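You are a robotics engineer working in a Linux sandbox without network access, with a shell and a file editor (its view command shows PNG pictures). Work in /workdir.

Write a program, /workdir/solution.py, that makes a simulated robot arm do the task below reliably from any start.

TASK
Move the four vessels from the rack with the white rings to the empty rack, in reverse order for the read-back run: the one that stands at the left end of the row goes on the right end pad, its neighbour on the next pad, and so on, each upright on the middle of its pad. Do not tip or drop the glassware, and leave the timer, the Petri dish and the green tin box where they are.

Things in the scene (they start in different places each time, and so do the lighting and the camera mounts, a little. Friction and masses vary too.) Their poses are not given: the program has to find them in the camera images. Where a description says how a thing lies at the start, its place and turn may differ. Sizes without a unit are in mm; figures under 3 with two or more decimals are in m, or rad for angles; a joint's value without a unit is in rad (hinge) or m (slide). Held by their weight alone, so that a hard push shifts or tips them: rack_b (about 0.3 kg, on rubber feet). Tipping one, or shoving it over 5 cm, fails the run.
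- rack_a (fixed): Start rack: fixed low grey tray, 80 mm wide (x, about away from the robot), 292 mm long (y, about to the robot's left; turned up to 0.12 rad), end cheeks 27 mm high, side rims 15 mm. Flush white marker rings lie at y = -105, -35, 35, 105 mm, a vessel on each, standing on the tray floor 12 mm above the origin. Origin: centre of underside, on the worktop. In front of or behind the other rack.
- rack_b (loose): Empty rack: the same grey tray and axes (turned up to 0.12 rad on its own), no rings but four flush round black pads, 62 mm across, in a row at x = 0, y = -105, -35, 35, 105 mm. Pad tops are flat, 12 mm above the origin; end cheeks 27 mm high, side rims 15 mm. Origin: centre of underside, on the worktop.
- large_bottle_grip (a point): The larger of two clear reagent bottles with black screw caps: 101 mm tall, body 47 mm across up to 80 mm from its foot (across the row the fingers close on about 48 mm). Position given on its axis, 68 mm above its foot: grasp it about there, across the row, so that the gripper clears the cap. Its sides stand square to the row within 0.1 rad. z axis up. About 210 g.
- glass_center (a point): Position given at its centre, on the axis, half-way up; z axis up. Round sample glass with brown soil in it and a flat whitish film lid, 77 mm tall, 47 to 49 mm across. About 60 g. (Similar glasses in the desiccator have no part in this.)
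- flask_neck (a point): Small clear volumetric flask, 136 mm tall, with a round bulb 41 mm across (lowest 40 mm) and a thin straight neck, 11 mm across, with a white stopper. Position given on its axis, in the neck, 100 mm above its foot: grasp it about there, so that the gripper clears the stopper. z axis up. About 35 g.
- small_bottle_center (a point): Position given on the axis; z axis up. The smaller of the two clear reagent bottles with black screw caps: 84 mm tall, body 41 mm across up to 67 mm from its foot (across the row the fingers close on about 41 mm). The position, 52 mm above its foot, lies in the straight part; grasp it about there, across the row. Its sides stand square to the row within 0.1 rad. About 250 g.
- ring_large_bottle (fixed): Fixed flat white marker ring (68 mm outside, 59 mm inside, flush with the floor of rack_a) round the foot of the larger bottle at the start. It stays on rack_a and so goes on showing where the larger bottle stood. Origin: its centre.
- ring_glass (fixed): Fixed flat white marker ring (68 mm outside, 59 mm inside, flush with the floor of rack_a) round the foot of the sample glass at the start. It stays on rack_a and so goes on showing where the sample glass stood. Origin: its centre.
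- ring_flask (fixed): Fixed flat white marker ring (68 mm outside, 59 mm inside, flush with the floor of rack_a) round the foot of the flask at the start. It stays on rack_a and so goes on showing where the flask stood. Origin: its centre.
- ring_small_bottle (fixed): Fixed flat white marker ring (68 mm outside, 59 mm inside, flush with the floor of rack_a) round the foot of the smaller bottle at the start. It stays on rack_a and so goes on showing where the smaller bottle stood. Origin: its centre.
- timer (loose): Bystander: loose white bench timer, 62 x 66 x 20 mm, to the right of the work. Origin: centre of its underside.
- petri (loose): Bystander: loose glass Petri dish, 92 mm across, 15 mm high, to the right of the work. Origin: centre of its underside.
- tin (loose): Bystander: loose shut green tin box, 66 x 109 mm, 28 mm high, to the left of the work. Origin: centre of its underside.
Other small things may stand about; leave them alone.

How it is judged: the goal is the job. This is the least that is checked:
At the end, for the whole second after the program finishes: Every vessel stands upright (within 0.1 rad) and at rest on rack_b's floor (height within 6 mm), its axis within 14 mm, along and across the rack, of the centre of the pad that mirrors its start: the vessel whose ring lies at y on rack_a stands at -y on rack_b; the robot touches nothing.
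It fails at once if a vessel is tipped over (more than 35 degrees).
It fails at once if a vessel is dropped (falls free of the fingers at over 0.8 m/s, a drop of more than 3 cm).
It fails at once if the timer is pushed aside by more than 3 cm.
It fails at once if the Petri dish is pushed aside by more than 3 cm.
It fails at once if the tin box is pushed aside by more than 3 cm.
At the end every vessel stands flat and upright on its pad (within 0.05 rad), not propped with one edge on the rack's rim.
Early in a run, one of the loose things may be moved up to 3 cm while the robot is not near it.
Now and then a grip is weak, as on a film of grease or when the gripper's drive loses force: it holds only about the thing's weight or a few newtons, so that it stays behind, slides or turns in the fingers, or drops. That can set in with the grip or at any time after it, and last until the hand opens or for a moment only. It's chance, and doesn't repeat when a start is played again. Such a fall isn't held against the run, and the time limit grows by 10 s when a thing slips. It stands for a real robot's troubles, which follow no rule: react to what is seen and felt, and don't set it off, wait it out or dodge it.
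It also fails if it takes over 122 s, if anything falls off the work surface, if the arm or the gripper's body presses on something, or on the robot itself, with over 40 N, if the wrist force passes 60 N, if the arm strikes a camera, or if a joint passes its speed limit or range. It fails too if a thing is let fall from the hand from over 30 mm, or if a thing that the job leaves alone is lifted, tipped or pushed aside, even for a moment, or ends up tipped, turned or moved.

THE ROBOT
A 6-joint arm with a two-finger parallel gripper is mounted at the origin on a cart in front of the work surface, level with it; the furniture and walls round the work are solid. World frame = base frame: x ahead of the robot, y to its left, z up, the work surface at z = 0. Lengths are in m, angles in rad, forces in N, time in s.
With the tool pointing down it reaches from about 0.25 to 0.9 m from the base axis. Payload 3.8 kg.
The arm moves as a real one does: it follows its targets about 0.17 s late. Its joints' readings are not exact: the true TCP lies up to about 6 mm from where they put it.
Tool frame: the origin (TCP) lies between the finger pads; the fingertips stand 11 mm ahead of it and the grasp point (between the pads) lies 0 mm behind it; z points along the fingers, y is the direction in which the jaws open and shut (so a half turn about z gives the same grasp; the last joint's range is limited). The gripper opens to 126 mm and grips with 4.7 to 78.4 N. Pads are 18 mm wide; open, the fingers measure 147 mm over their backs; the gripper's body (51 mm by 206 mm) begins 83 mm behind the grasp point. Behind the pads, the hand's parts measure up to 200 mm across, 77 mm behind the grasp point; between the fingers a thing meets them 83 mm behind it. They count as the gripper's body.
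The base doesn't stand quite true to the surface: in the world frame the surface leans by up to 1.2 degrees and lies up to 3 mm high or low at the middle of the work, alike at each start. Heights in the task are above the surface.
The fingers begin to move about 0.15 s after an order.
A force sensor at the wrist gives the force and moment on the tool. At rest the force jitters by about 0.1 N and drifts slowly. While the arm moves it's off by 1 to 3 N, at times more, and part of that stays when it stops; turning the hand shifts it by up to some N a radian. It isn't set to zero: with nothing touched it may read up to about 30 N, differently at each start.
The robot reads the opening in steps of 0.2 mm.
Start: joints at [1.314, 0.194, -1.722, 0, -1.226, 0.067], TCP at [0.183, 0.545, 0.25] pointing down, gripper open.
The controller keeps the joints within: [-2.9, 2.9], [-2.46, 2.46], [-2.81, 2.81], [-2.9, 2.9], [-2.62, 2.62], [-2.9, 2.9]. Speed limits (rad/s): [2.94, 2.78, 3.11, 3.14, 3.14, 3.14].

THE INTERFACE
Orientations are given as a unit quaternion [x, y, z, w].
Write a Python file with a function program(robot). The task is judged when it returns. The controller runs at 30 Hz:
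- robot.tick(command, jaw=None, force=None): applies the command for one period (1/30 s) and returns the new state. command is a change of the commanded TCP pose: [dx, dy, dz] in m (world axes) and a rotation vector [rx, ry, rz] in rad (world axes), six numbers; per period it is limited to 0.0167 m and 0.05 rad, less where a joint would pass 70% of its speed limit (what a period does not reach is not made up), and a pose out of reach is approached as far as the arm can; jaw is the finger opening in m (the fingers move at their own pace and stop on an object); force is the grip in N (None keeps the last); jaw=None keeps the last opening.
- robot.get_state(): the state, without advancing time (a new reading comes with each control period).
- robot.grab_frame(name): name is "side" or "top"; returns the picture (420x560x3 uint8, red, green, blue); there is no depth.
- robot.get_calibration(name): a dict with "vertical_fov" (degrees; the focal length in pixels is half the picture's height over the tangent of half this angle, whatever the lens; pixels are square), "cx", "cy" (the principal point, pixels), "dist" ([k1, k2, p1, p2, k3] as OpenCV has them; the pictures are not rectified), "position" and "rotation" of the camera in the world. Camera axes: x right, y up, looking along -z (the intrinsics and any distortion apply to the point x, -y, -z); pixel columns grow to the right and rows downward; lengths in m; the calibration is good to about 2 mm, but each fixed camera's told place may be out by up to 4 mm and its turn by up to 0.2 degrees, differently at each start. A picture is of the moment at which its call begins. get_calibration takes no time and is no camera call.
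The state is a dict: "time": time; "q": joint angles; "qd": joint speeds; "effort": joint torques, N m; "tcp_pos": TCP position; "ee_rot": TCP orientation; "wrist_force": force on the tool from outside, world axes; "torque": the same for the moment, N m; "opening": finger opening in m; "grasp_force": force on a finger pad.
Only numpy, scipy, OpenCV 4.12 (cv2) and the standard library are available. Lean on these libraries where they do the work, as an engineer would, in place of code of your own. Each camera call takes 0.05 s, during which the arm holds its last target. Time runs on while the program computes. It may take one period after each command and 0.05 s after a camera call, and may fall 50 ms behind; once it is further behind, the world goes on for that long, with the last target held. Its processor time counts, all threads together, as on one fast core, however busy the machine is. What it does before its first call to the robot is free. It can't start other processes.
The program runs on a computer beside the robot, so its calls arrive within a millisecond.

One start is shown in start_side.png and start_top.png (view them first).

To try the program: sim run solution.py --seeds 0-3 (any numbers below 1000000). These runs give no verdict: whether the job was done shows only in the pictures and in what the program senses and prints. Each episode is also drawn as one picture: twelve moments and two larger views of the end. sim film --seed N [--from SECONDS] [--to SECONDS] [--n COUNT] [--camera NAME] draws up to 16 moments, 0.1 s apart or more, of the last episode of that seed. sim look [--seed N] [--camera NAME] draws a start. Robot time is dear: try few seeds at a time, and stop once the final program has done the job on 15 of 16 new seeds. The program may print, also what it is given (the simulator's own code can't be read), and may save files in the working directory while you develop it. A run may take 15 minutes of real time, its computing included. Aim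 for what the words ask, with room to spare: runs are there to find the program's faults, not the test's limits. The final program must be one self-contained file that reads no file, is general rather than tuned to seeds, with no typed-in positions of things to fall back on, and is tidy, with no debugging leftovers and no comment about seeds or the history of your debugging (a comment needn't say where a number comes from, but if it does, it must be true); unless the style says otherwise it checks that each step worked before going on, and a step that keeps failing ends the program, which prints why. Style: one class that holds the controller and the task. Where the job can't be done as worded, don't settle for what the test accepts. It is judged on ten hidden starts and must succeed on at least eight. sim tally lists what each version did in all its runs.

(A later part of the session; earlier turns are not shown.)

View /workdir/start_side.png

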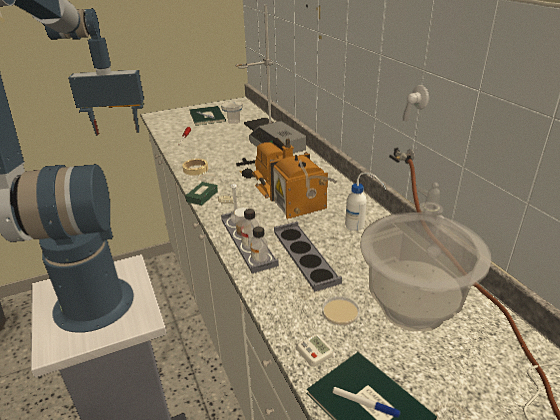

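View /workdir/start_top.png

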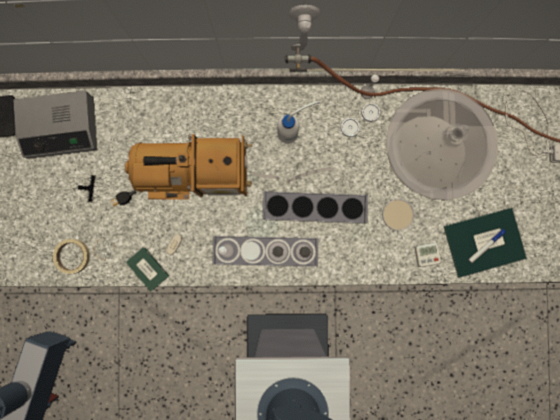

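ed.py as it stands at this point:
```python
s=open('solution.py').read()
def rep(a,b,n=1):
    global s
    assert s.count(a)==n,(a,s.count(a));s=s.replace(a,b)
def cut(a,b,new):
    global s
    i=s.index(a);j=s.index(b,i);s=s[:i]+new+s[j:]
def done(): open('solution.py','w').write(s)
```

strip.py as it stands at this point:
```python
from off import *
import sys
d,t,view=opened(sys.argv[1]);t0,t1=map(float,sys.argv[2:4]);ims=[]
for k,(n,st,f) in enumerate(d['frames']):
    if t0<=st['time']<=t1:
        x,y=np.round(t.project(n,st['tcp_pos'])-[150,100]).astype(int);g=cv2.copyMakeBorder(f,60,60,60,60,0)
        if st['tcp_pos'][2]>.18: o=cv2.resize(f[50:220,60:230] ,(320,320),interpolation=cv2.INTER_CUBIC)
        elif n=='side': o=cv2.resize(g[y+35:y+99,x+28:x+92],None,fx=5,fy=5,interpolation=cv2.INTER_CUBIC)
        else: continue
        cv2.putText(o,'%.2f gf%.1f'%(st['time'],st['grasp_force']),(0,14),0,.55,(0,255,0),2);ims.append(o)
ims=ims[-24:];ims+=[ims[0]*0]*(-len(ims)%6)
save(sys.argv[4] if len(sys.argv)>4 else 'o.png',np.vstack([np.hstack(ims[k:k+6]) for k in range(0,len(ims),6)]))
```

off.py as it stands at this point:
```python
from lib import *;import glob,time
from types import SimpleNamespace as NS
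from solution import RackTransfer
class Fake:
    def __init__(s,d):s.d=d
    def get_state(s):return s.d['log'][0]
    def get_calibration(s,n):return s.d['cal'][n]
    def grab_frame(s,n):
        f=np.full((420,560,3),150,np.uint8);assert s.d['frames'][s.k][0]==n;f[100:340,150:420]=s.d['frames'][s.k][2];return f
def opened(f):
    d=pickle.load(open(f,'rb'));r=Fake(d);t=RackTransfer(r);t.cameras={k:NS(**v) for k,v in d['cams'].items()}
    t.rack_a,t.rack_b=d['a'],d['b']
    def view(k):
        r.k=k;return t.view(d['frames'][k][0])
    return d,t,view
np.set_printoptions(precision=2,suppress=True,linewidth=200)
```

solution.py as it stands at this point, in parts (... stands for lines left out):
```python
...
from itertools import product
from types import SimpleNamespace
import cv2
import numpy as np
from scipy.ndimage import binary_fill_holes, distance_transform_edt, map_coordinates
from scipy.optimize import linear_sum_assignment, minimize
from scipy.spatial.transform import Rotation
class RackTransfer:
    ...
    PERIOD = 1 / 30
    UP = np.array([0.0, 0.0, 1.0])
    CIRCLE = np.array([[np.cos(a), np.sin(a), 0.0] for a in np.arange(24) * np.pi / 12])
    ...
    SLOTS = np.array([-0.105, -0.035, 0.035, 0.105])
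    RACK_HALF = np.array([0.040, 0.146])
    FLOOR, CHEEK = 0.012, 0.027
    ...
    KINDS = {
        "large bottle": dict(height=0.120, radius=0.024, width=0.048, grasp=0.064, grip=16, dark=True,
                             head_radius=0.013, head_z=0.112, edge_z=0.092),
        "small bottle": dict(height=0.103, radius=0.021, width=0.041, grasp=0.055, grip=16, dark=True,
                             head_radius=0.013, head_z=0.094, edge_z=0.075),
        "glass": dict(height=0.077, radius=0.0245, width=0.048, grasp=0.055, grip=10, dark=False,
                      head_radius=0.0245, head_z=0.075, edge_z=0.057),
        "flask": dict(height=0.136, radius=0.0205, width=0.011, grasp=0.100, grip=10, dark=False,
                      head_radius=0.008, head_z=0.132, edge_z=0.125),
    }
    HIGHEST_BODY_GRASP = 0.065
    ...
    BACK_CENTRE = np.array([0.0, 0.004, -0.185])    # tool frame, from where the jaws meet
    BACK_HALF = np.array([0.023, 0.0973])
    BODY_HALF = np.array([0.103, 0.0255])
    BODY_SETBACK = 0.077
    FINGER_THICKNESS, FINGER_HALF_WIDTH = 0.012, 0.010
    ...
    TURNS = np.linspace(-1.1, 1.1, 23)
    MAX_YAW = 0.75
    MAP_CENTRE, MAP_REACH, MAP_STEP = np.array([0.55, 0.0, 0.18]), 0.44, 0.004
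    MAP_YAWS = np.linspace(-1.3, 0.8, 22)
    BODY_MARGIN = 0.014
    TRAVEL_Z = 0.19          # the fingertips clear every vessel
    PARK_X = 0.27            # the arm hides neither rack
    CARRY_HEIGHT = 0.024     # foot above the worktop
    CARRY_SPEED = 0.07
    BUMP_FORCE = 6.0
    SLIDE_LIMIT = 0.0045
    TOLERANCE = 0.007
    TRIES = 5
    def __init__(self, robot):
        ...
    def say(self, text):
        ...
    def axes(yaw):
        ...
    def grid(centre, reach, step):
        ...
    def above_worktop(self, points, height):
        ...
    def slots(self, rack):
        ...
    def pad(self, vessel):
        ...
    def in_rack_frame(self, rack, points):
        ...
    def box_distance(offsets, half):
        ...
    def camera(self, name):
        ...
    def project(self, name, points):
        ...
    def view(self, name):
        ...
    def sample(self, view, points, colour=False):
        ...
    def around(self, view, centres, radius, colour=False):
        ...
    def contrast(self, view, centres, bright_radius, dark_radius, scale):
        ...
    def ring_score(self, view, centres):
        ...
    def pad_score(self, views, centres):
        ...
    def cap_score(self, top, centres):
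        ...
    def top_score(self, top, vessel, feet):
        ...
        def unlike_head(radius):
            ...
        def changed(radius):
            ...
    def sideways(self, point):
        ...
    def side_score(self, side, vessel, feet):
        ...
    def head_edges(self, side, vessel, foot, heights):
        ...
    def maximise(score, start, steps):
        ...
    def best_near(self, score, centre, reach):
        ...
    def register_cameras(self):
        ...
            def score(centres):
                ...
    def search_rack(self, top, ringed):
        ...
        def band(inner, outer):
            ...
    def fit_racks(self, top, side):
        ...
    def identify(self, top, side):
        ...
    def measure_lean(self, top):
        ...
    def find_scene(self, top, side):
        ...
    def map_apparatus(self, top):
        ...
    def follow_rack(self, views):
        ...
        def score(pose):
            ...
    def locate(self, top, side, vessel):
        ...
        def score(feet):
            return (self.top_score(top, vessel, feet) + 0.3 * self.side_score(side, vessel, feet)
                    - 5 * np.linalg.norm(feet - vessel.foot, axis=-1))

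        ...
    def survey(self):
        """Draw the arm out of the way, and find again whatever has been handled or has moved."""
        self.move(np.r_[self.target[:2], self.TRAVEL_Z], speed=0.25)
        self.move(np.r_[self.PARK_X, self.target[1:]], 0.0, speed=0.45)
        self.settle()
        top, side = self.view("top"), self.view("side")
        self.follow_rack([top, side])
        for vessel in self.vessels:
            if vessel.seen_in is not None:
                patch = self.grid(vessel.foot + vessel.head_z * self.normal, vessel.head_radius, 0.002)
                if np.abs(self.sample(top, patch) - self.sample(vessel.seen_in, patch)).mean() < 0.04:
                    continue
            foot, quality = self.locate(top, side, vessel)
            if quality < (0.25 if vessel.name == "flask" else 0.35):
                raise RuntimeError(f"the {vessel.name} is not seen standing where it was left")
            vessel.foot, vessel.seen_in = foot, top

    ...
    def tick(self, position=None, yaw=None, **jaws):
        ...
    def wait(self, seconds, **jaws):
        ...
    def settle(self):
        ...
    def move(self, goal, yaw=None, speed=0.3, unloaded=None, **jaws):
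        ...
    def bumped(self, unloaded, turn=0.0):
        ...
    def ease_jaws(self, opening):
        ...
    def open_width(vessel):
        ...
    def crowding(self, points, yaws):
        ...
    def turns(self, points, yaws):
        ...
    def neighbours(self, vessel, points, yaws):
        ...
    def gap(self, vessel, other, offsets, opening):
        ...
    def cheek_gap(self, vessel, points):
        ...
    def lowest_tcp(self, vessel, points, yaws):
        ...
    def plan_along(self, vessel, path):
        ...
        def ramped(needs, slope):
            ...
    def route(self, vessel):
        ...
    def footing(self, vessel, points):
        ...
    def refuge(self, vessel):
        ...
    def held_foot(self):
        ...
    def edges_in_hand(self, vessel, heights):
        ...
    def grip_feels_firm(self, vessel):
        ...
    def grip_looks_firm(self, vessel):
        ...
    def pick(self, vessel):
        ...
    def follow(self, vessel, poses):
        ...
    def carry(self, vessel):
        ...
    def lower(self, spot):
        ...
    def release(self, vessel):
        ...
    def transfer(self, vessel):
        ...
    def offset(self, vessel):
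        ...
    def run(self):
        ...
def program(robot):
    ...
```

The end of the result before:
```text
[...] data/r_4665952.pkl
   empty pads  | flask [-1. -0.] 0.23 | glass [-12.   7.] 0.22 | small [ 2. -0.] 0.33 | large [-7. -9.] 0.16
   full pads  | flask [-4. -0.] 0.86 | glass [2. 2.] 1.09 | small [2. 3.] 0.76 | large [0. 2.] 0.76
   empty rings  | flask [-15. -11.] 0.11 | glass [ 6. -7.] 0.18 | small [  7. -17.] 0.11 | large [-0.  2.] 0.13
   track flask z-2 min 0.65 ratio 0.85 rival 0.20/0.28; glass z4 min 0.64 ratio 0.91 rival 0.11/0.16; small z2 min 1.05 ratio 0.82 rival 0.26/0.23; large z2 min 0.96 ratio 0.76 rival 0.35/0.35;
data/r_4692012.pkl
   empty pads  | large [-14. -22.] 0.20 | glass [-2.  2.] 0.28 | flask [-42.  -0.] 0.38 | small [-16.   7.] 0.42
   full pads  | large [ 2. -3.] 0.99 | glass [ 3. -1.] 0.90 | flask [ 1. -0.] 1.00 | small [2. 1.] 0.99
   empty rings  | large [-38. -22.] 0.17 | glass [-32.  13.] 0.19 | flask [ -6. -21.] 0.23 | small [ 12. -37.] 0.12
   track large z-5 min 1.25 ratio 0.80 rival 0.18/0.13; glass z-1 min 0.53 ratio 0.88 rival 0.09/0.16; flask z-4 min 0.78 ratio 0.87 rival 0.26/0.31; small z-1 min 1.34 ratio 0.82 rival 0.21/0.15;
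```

```bash
cd /workdir; python3 - <<'E'
from ed import *
rep('''            return (self.top_score(top, vessel, feet) + 0.3 * self.side_score(side, vessel, feet)
''','''            taken = np.any([np.linalg.norm(offsets, axis=-1) < vessel.radius + other.radius - 0.004
                            for other, offsets in self.neighbours(vessel, feet, 0.0)], 0)
            return (self.top_score(top, vessel, feet) + 0.3 * self.side_score(side, vessel, feet) - taken
''')
rep('(0.25 if vessel.name == "flask" else 0.35)','(0.3 if vessel.name == "flask" else 0.4)')
done()
E
python3 t10.py | grep "^9 "; python3 strip.py data/r_4509562.pkl 14.5 18.6
cat > inj.py <<'E'
def inject(t,spy):
    rng=np.random.default_rng(int(t.cameras['top'].position[0]*1e7)+SALT)
    S=dict(on=False,at=None,until=0,seen=set(),jaw=0.)
    raw=spy.r.tick
    def tick(c,jaw=None,force=None):
        if jaw is not None:S['jaw']=jaw
        now=t.state['time']
        if S['at'] is not None and now>=S['at'] and S['jaw']==0.:
            S.update(on=True,at=None,op=t.state['opening'],gf=t.state['grasp_force'],until=now+(.2 if S['brief'] else 99));t.say('   INJECT drop brief=%s at %s'%(S['brief'],t.state['tcp_pos'].round(3)))
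        if S['jaw']>0: S['on']=False;S['at']=None
        j=S['jaw'] if jaw is not None or S['until'] else None
        if S['on'] and now<S['until']: j=S['op']+.0022
        st=dict(raw(c,jaw=j,force=force));spy.log.append(st)
        if S['on'] and now<S['until']+.4: st['grasp_force']=S['gf'];st['opening']=S['op'] if st['opening']>S['op']-.002 else st['opening']
        return st
    spy.tick=tick
    route=t.route
    def r(v):
        out=route(v)
        if v.name not in S['seen'] and (v.name in('flask','glass') or not any('bottle' in n for n in S['seen'])):
            S['seen'].add(v.name);L=np.linalg.norm(np.diff(np.vstack(out)[:,:3],axis=0),axis=1).sum()
            S['at']=t.state['time']+rng.uniform(0,L/.07);S['brief']=rng.random()<.3
        return out
    t.route=r
E
(cat solution.py spy.py h4.py inj.py; echo SALT=0) > dev.py; time sim run dev.py --seeds 1,3,10,15
```

View /workdir/o.png

```text
9 [  9.97 -13.35]  | large [1. 1.] 1.02 | flask [2. 0.] 0.30 | small [0. 0.] 1.09 | glass [2. 3.] 0.93
seed 1: ran (51.5 s, 0.18 s of it while the program computed)
  peaks (forces smoothed over 0.04 s; joint_speed as a share of its limit): {'wrist_N': 16.15, 'joint_speed': 0.4}
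  printed:
    [  3.1 s] from right to left: glass, large bottle, small bottle, flask
    [  5.1 s] the rack with the pads has moved 25 mm
    [ 10.8 s]    INJECT drop brief=False at [ 0.53  -0.164  0.076]
    [ 11.2 s] slip while carrying the glass
    [ 14.7 s]   touch -7.6 mm, peak 1.8 N, on bench
    [ 17.6 s]   glass found at [ 0.5 -1.5]
    [ 31.1 s]   touch -1.4 mm, peak 14.9 N, on tray
    [ 33.7 s]   glass found at [-0.5 -0.5]
    [ 40.8 s]    INJECT drop brief=False at [ 0.468 -0.078  0.099]
    [ 41.0 s] slip while carrying the large bottle
    [ 47.5 s]   touch -8.0 mm, peak 0.8 N, on tray
    [ 50.1 s] STOPPED the large bottle is not seen standing where it was left
    data/r_4688048.pkl
seed 3: ran (104.92 s, 0.21 s of it while the program computed)
  peaks (forces smoothed over 0.04 s; joint_speed as a share of its limit): {'wrist_N': 17.35, 'joint_speed': 0.41}
  printed:
    [  3.2 s] from right to left: large bottle, small bottle, glass, flask
    [  5.0 s] the rack with the pads has moved 22 mm
    [ 13.6 s]    INJECT drop brief=False at [ 0.51  -0.001  0.09 ]
    [ 13.9 s] slip while carrying the large bottle
    [ 17.3 s]   touch -7.6 mm, peak 0.7 N, on tray
    [ 19.9 s]   large bottle found at [-1.   4.5]
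    [ 26.8 s]   touch 0.1 mm, peak 17.6 N, on tray
    [ 29.3 s]   large bottle found at [-0.5  0.5]
    [ 38.8 s]   touch -0.5 mm, peak 19.5 N, on tray
    [ 41.4 s]   small bottle found at [-0.5  0.5]
    [ 46.2 s]    INJECT drop brief=False at [ 0.589 -0.032  0.077]
    [ 46.5 s] slip while carrying the glass
    [ 49.6 s]   touch -8.2 mm, peak 0.5 N, on tray
    [ 52.7 s]   glass found at [ 1.5 -0.5]
    [ 62.5 s]   touch -0.8 mm, peak 17.2 N, on tray
    [ 65.0 s]   glass found at [0. 0.]
    [ 71.4 s]    INJECT drop brief=False at [ 0.548 -0.055  0.124]
    [ 71.7 s] slip while carrying the flask
    [ 75.2 s]   touch -8.0 mm, peak 1.0 N, on bench
    [ 78.0 s]   flask found at [ 4.  -3.5]
    [ 81.4 s] the fingers missed the flask
    [ 87.7 s] the fingers missed the flask
    [ 94.1 s] the fingers missed the flask
    [100.5 s] the fingers missed the flask
    [103.5 s] STOPPED the flask is not on its pad after 5 tries
    data/r_4691037.pkl
seed 10: ran (90.72 s)
  peaks (forces smoothed over 0.04 s; joint_speed as a share of its limit): {'wrist_N': 26.45, 'joint_speed': 0.4}
  printed:
    [  3.1 s] from right to left: small bottle, glass, large bottle, flask
    [  4.9 s] the rack with the pads has moved 21 mm
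    [  9.3 s]    INJECT drop brief=True at [ 0.411 -0.195  0.08 ]
    [  9.6 s] slip while carrying the small bottle
    [ 10.9 s]   touch 14.4 mm, peak 17.7 N, on tray
    [ 13.3 s]   small bottle found at [2.  2.5]
    [ 25.0 s]   touch 2.0 mm, peak 12.6 N, on tray
    [ 28.2 s]   small bottle found at [-3. -1.]
    [ 34.1 s]    INJECT drop brief=True at [ 0.493 -0.098  0.079]
    [ 34.3 s] slip while carrying the glass
    [ 35.6 s]   touch 22.4 mm, peak 13.3 N, on bench
    [ 38.3 s]   glass found at [0.  1.5]
    [ 47.7 s]   touch 1.0 mm, peak 14.6 N, on tray
    [ 51.0 s]   glass found at [2. 2.]
    [ 60.6 s]   touch 1.0 mm, peak 14.0 N, on tray
    [ 63.8 s]   large bottle found at [0.5 0. ]
    [ 69.6 s]    INJECT drop brief=False at [ 0.502 -0.066  0.124]
    [ 69.9 s] slip while carrying the flask
    [ 73.5 s]   touch -8.1 mm, peak 3.3 N, on bench
    [ 76.2 s]   flask found at [-2.  -3.5]
    [ 86.2 s]   touch 0.3 mm, peak 7.7 N, on tray
    [ 89.3 s]   flask found at [-0.5 -1. ]
    [ 89.3 s] done; distances from the pads' centres: small bottle 3.2 mm, glass 2.8 mm, large bottle 0.5 mm, flask 1.1 mm
    data/r_4572424.pkl
seed 15: stopped at 122.01 s: out of time (122.01 s, 0.17 s of it while the program computed)
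  peaks (forces smoothed over 0.04 s; joint_speed as a share of its limit): {'wrist_N': 22.12, 'joint_speed': 0.47}
  printed:
    [  3.1 s] from right to left: flask, large bottle, small bottle, glass
    [  5.0 s] the rack with the pads has moved 28 mm
    [ 10.3 s]    INJECT drop brief=True at [0.531 0.028 0.125]
    [ 10.6 s] slip while carrying the flask
    [ 12.0 s]   touch 23.7 mm, peak 9.6 N, on bench
    [ 14.7 s]   flask found at [-1. -5.]
    [ 22.0 s] slip while carrying the flask
    [ 24.7 s]   touch -0.6 mm, peak 9.4 N, on bench
    [ 27.8 s]   flask found at [-0.5  2. ]
    [ 35.9 s]   touch 1.1 mm, peak 6.3 N, on tray
    [ 39.1 s]   flask found at [-1.  2.]
    [ 44.7 s]    INJECT drop brief=True at [0.536 0.043 0.089]
    [ 45.0 s] slip while carrying the large bottle
    [ 46.3 s]   touch 23.4 mm, peak 12.1 N, on bench
    [ 49.1 s]   large bottle found at [0.5 7.5]
    [ 57.9 s]   touch 4.3 mm, peak 4.7 N, on tray
    [ 61.1 s]   large bottle found at [0.5 5.5]
    [ 70.5 s] the rack with the pads has moved 5 mm
    [ 73.3 s]   touch 5.1 mm, peak 3.7 N, on tray
    [ 76.6 s] the rack with the pads has moved 6 mm
    [ 76.6 s]   small bottle found at [10.5  7. ]
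    [ 84.3 s]   touch -0.5 mm, peak 4.2 N, on tray
    [ 87.7 s]   small bottle found at [-6.5 -9. ]
    [ 95.4 s]   touch -0.3 mm, peak 4.4 N, on tray
    [ 98.7 s]   small bottle found at [0.5 4. ]
    [108.4 s]    INJECT drop brief=False at [ 0.574 -0.047  0.078]
    [108.7 s] slip while carrying the glass
    [112.3 s]   touch -8.0 mm, peak 0.8 N, on bench
    [115.4 s]   glass found at [ 2. -5.]
    data/r_4469808.pkl
seed 1 drawn, picture: /workdir/pics/film_47_1.png
seed 3 drawn, picture: /workdir/pics/film_47_3.png
seed 10 drawn, picture: /workdir/pics/film_47_10.png
seed 15 drawn, picture: /workdir/pics/film_47_15.png
4 run

real	7m1.348s
user	0m0.040s
sys	0m0.016s
```

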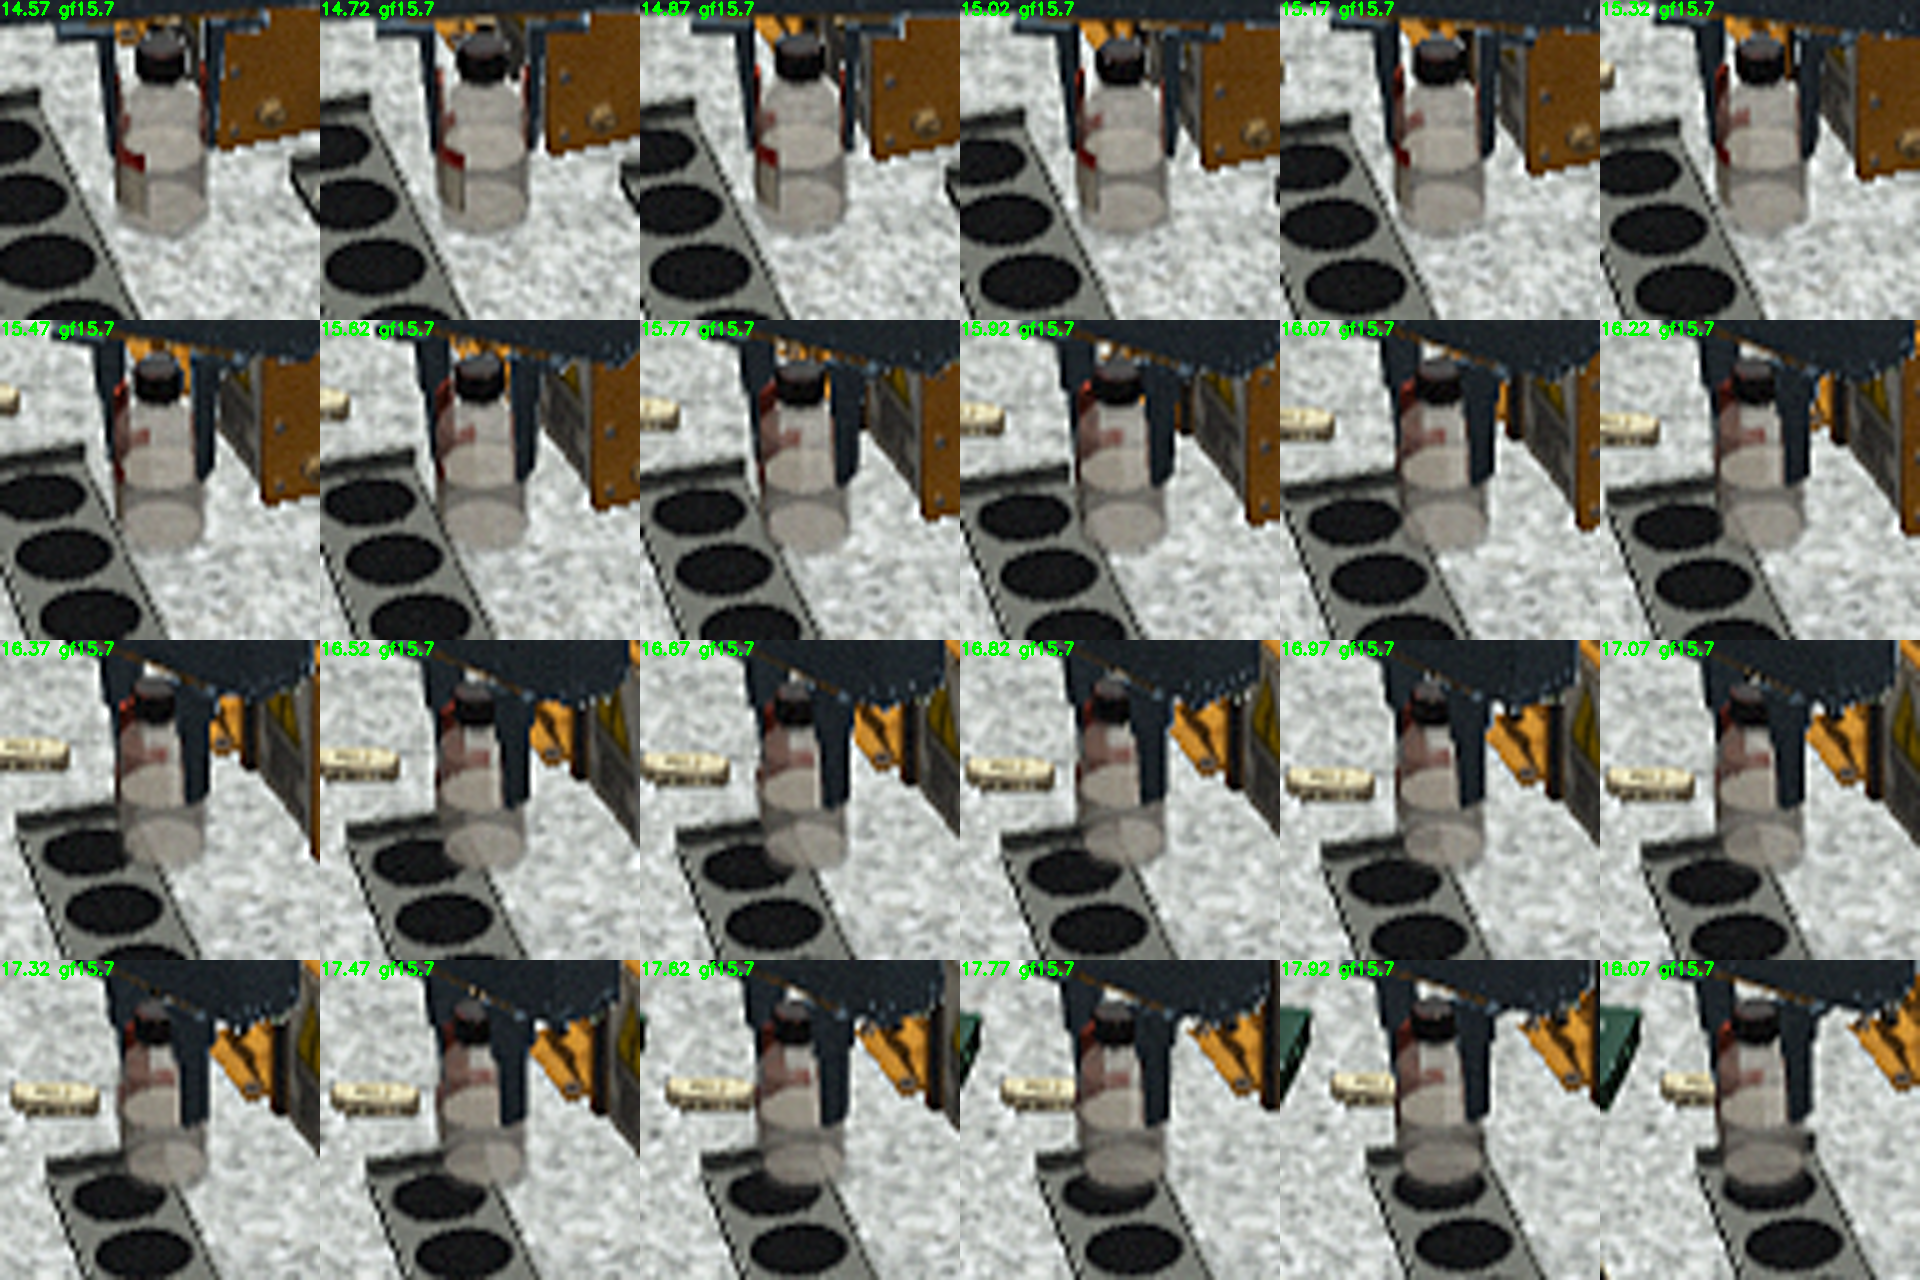

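```bash
cd /workdir; sim film --seed 1 --from 40.6 --to 48 --n 16 --camera side; sim film --seed 3 --from 71.2 --to 77.2 --n 16 --camera side; cat > surv.py <<'E'
from off import *
import sys
d,t,view=opened(sys.argv[1]);t0,t1=map(float,sys.argv[2:4]);a=[];b=[]
for k,(n,st,f) in enumerate(d['frames']):
    if t0<=st['time']<=t1 and st['tcp_pos'][2]>.18:
        o=cv2.resize(f[45:185,70:210] if n=='top' else f[60:200,60:200],(480,480),interpolation=cv2.INTER_CUBIC);cv2.putText(o,'%.1f'%st['time'],(0,14),0,.55,(0,255,0),2);(a if n=='top' else b).append(o)
save(sys.argv[4],np.vstack([np.hstack(a[:4]),np.hstack(b[:4])]))
E
python3 surv.py data/r_4469808.pkl 60 100 a.png; python3 surv.py data/r_4691037.pkl 64 90 b.png;python3 surv.py data/r_4688048.pkl 30 60 c.png; python3 -c "
import cv2,numpy as np
cv2.imwrite('o2.png',np.hstack([cv2.imread('b.png')[:,:960],cv2.imread('c.png')]))"
```

View /workdir/a.png

View /workdir/o2.png

```text
picture: /workdir/pics/part_3_1.png
picture: /workdir/pics/part_4_3.png
```

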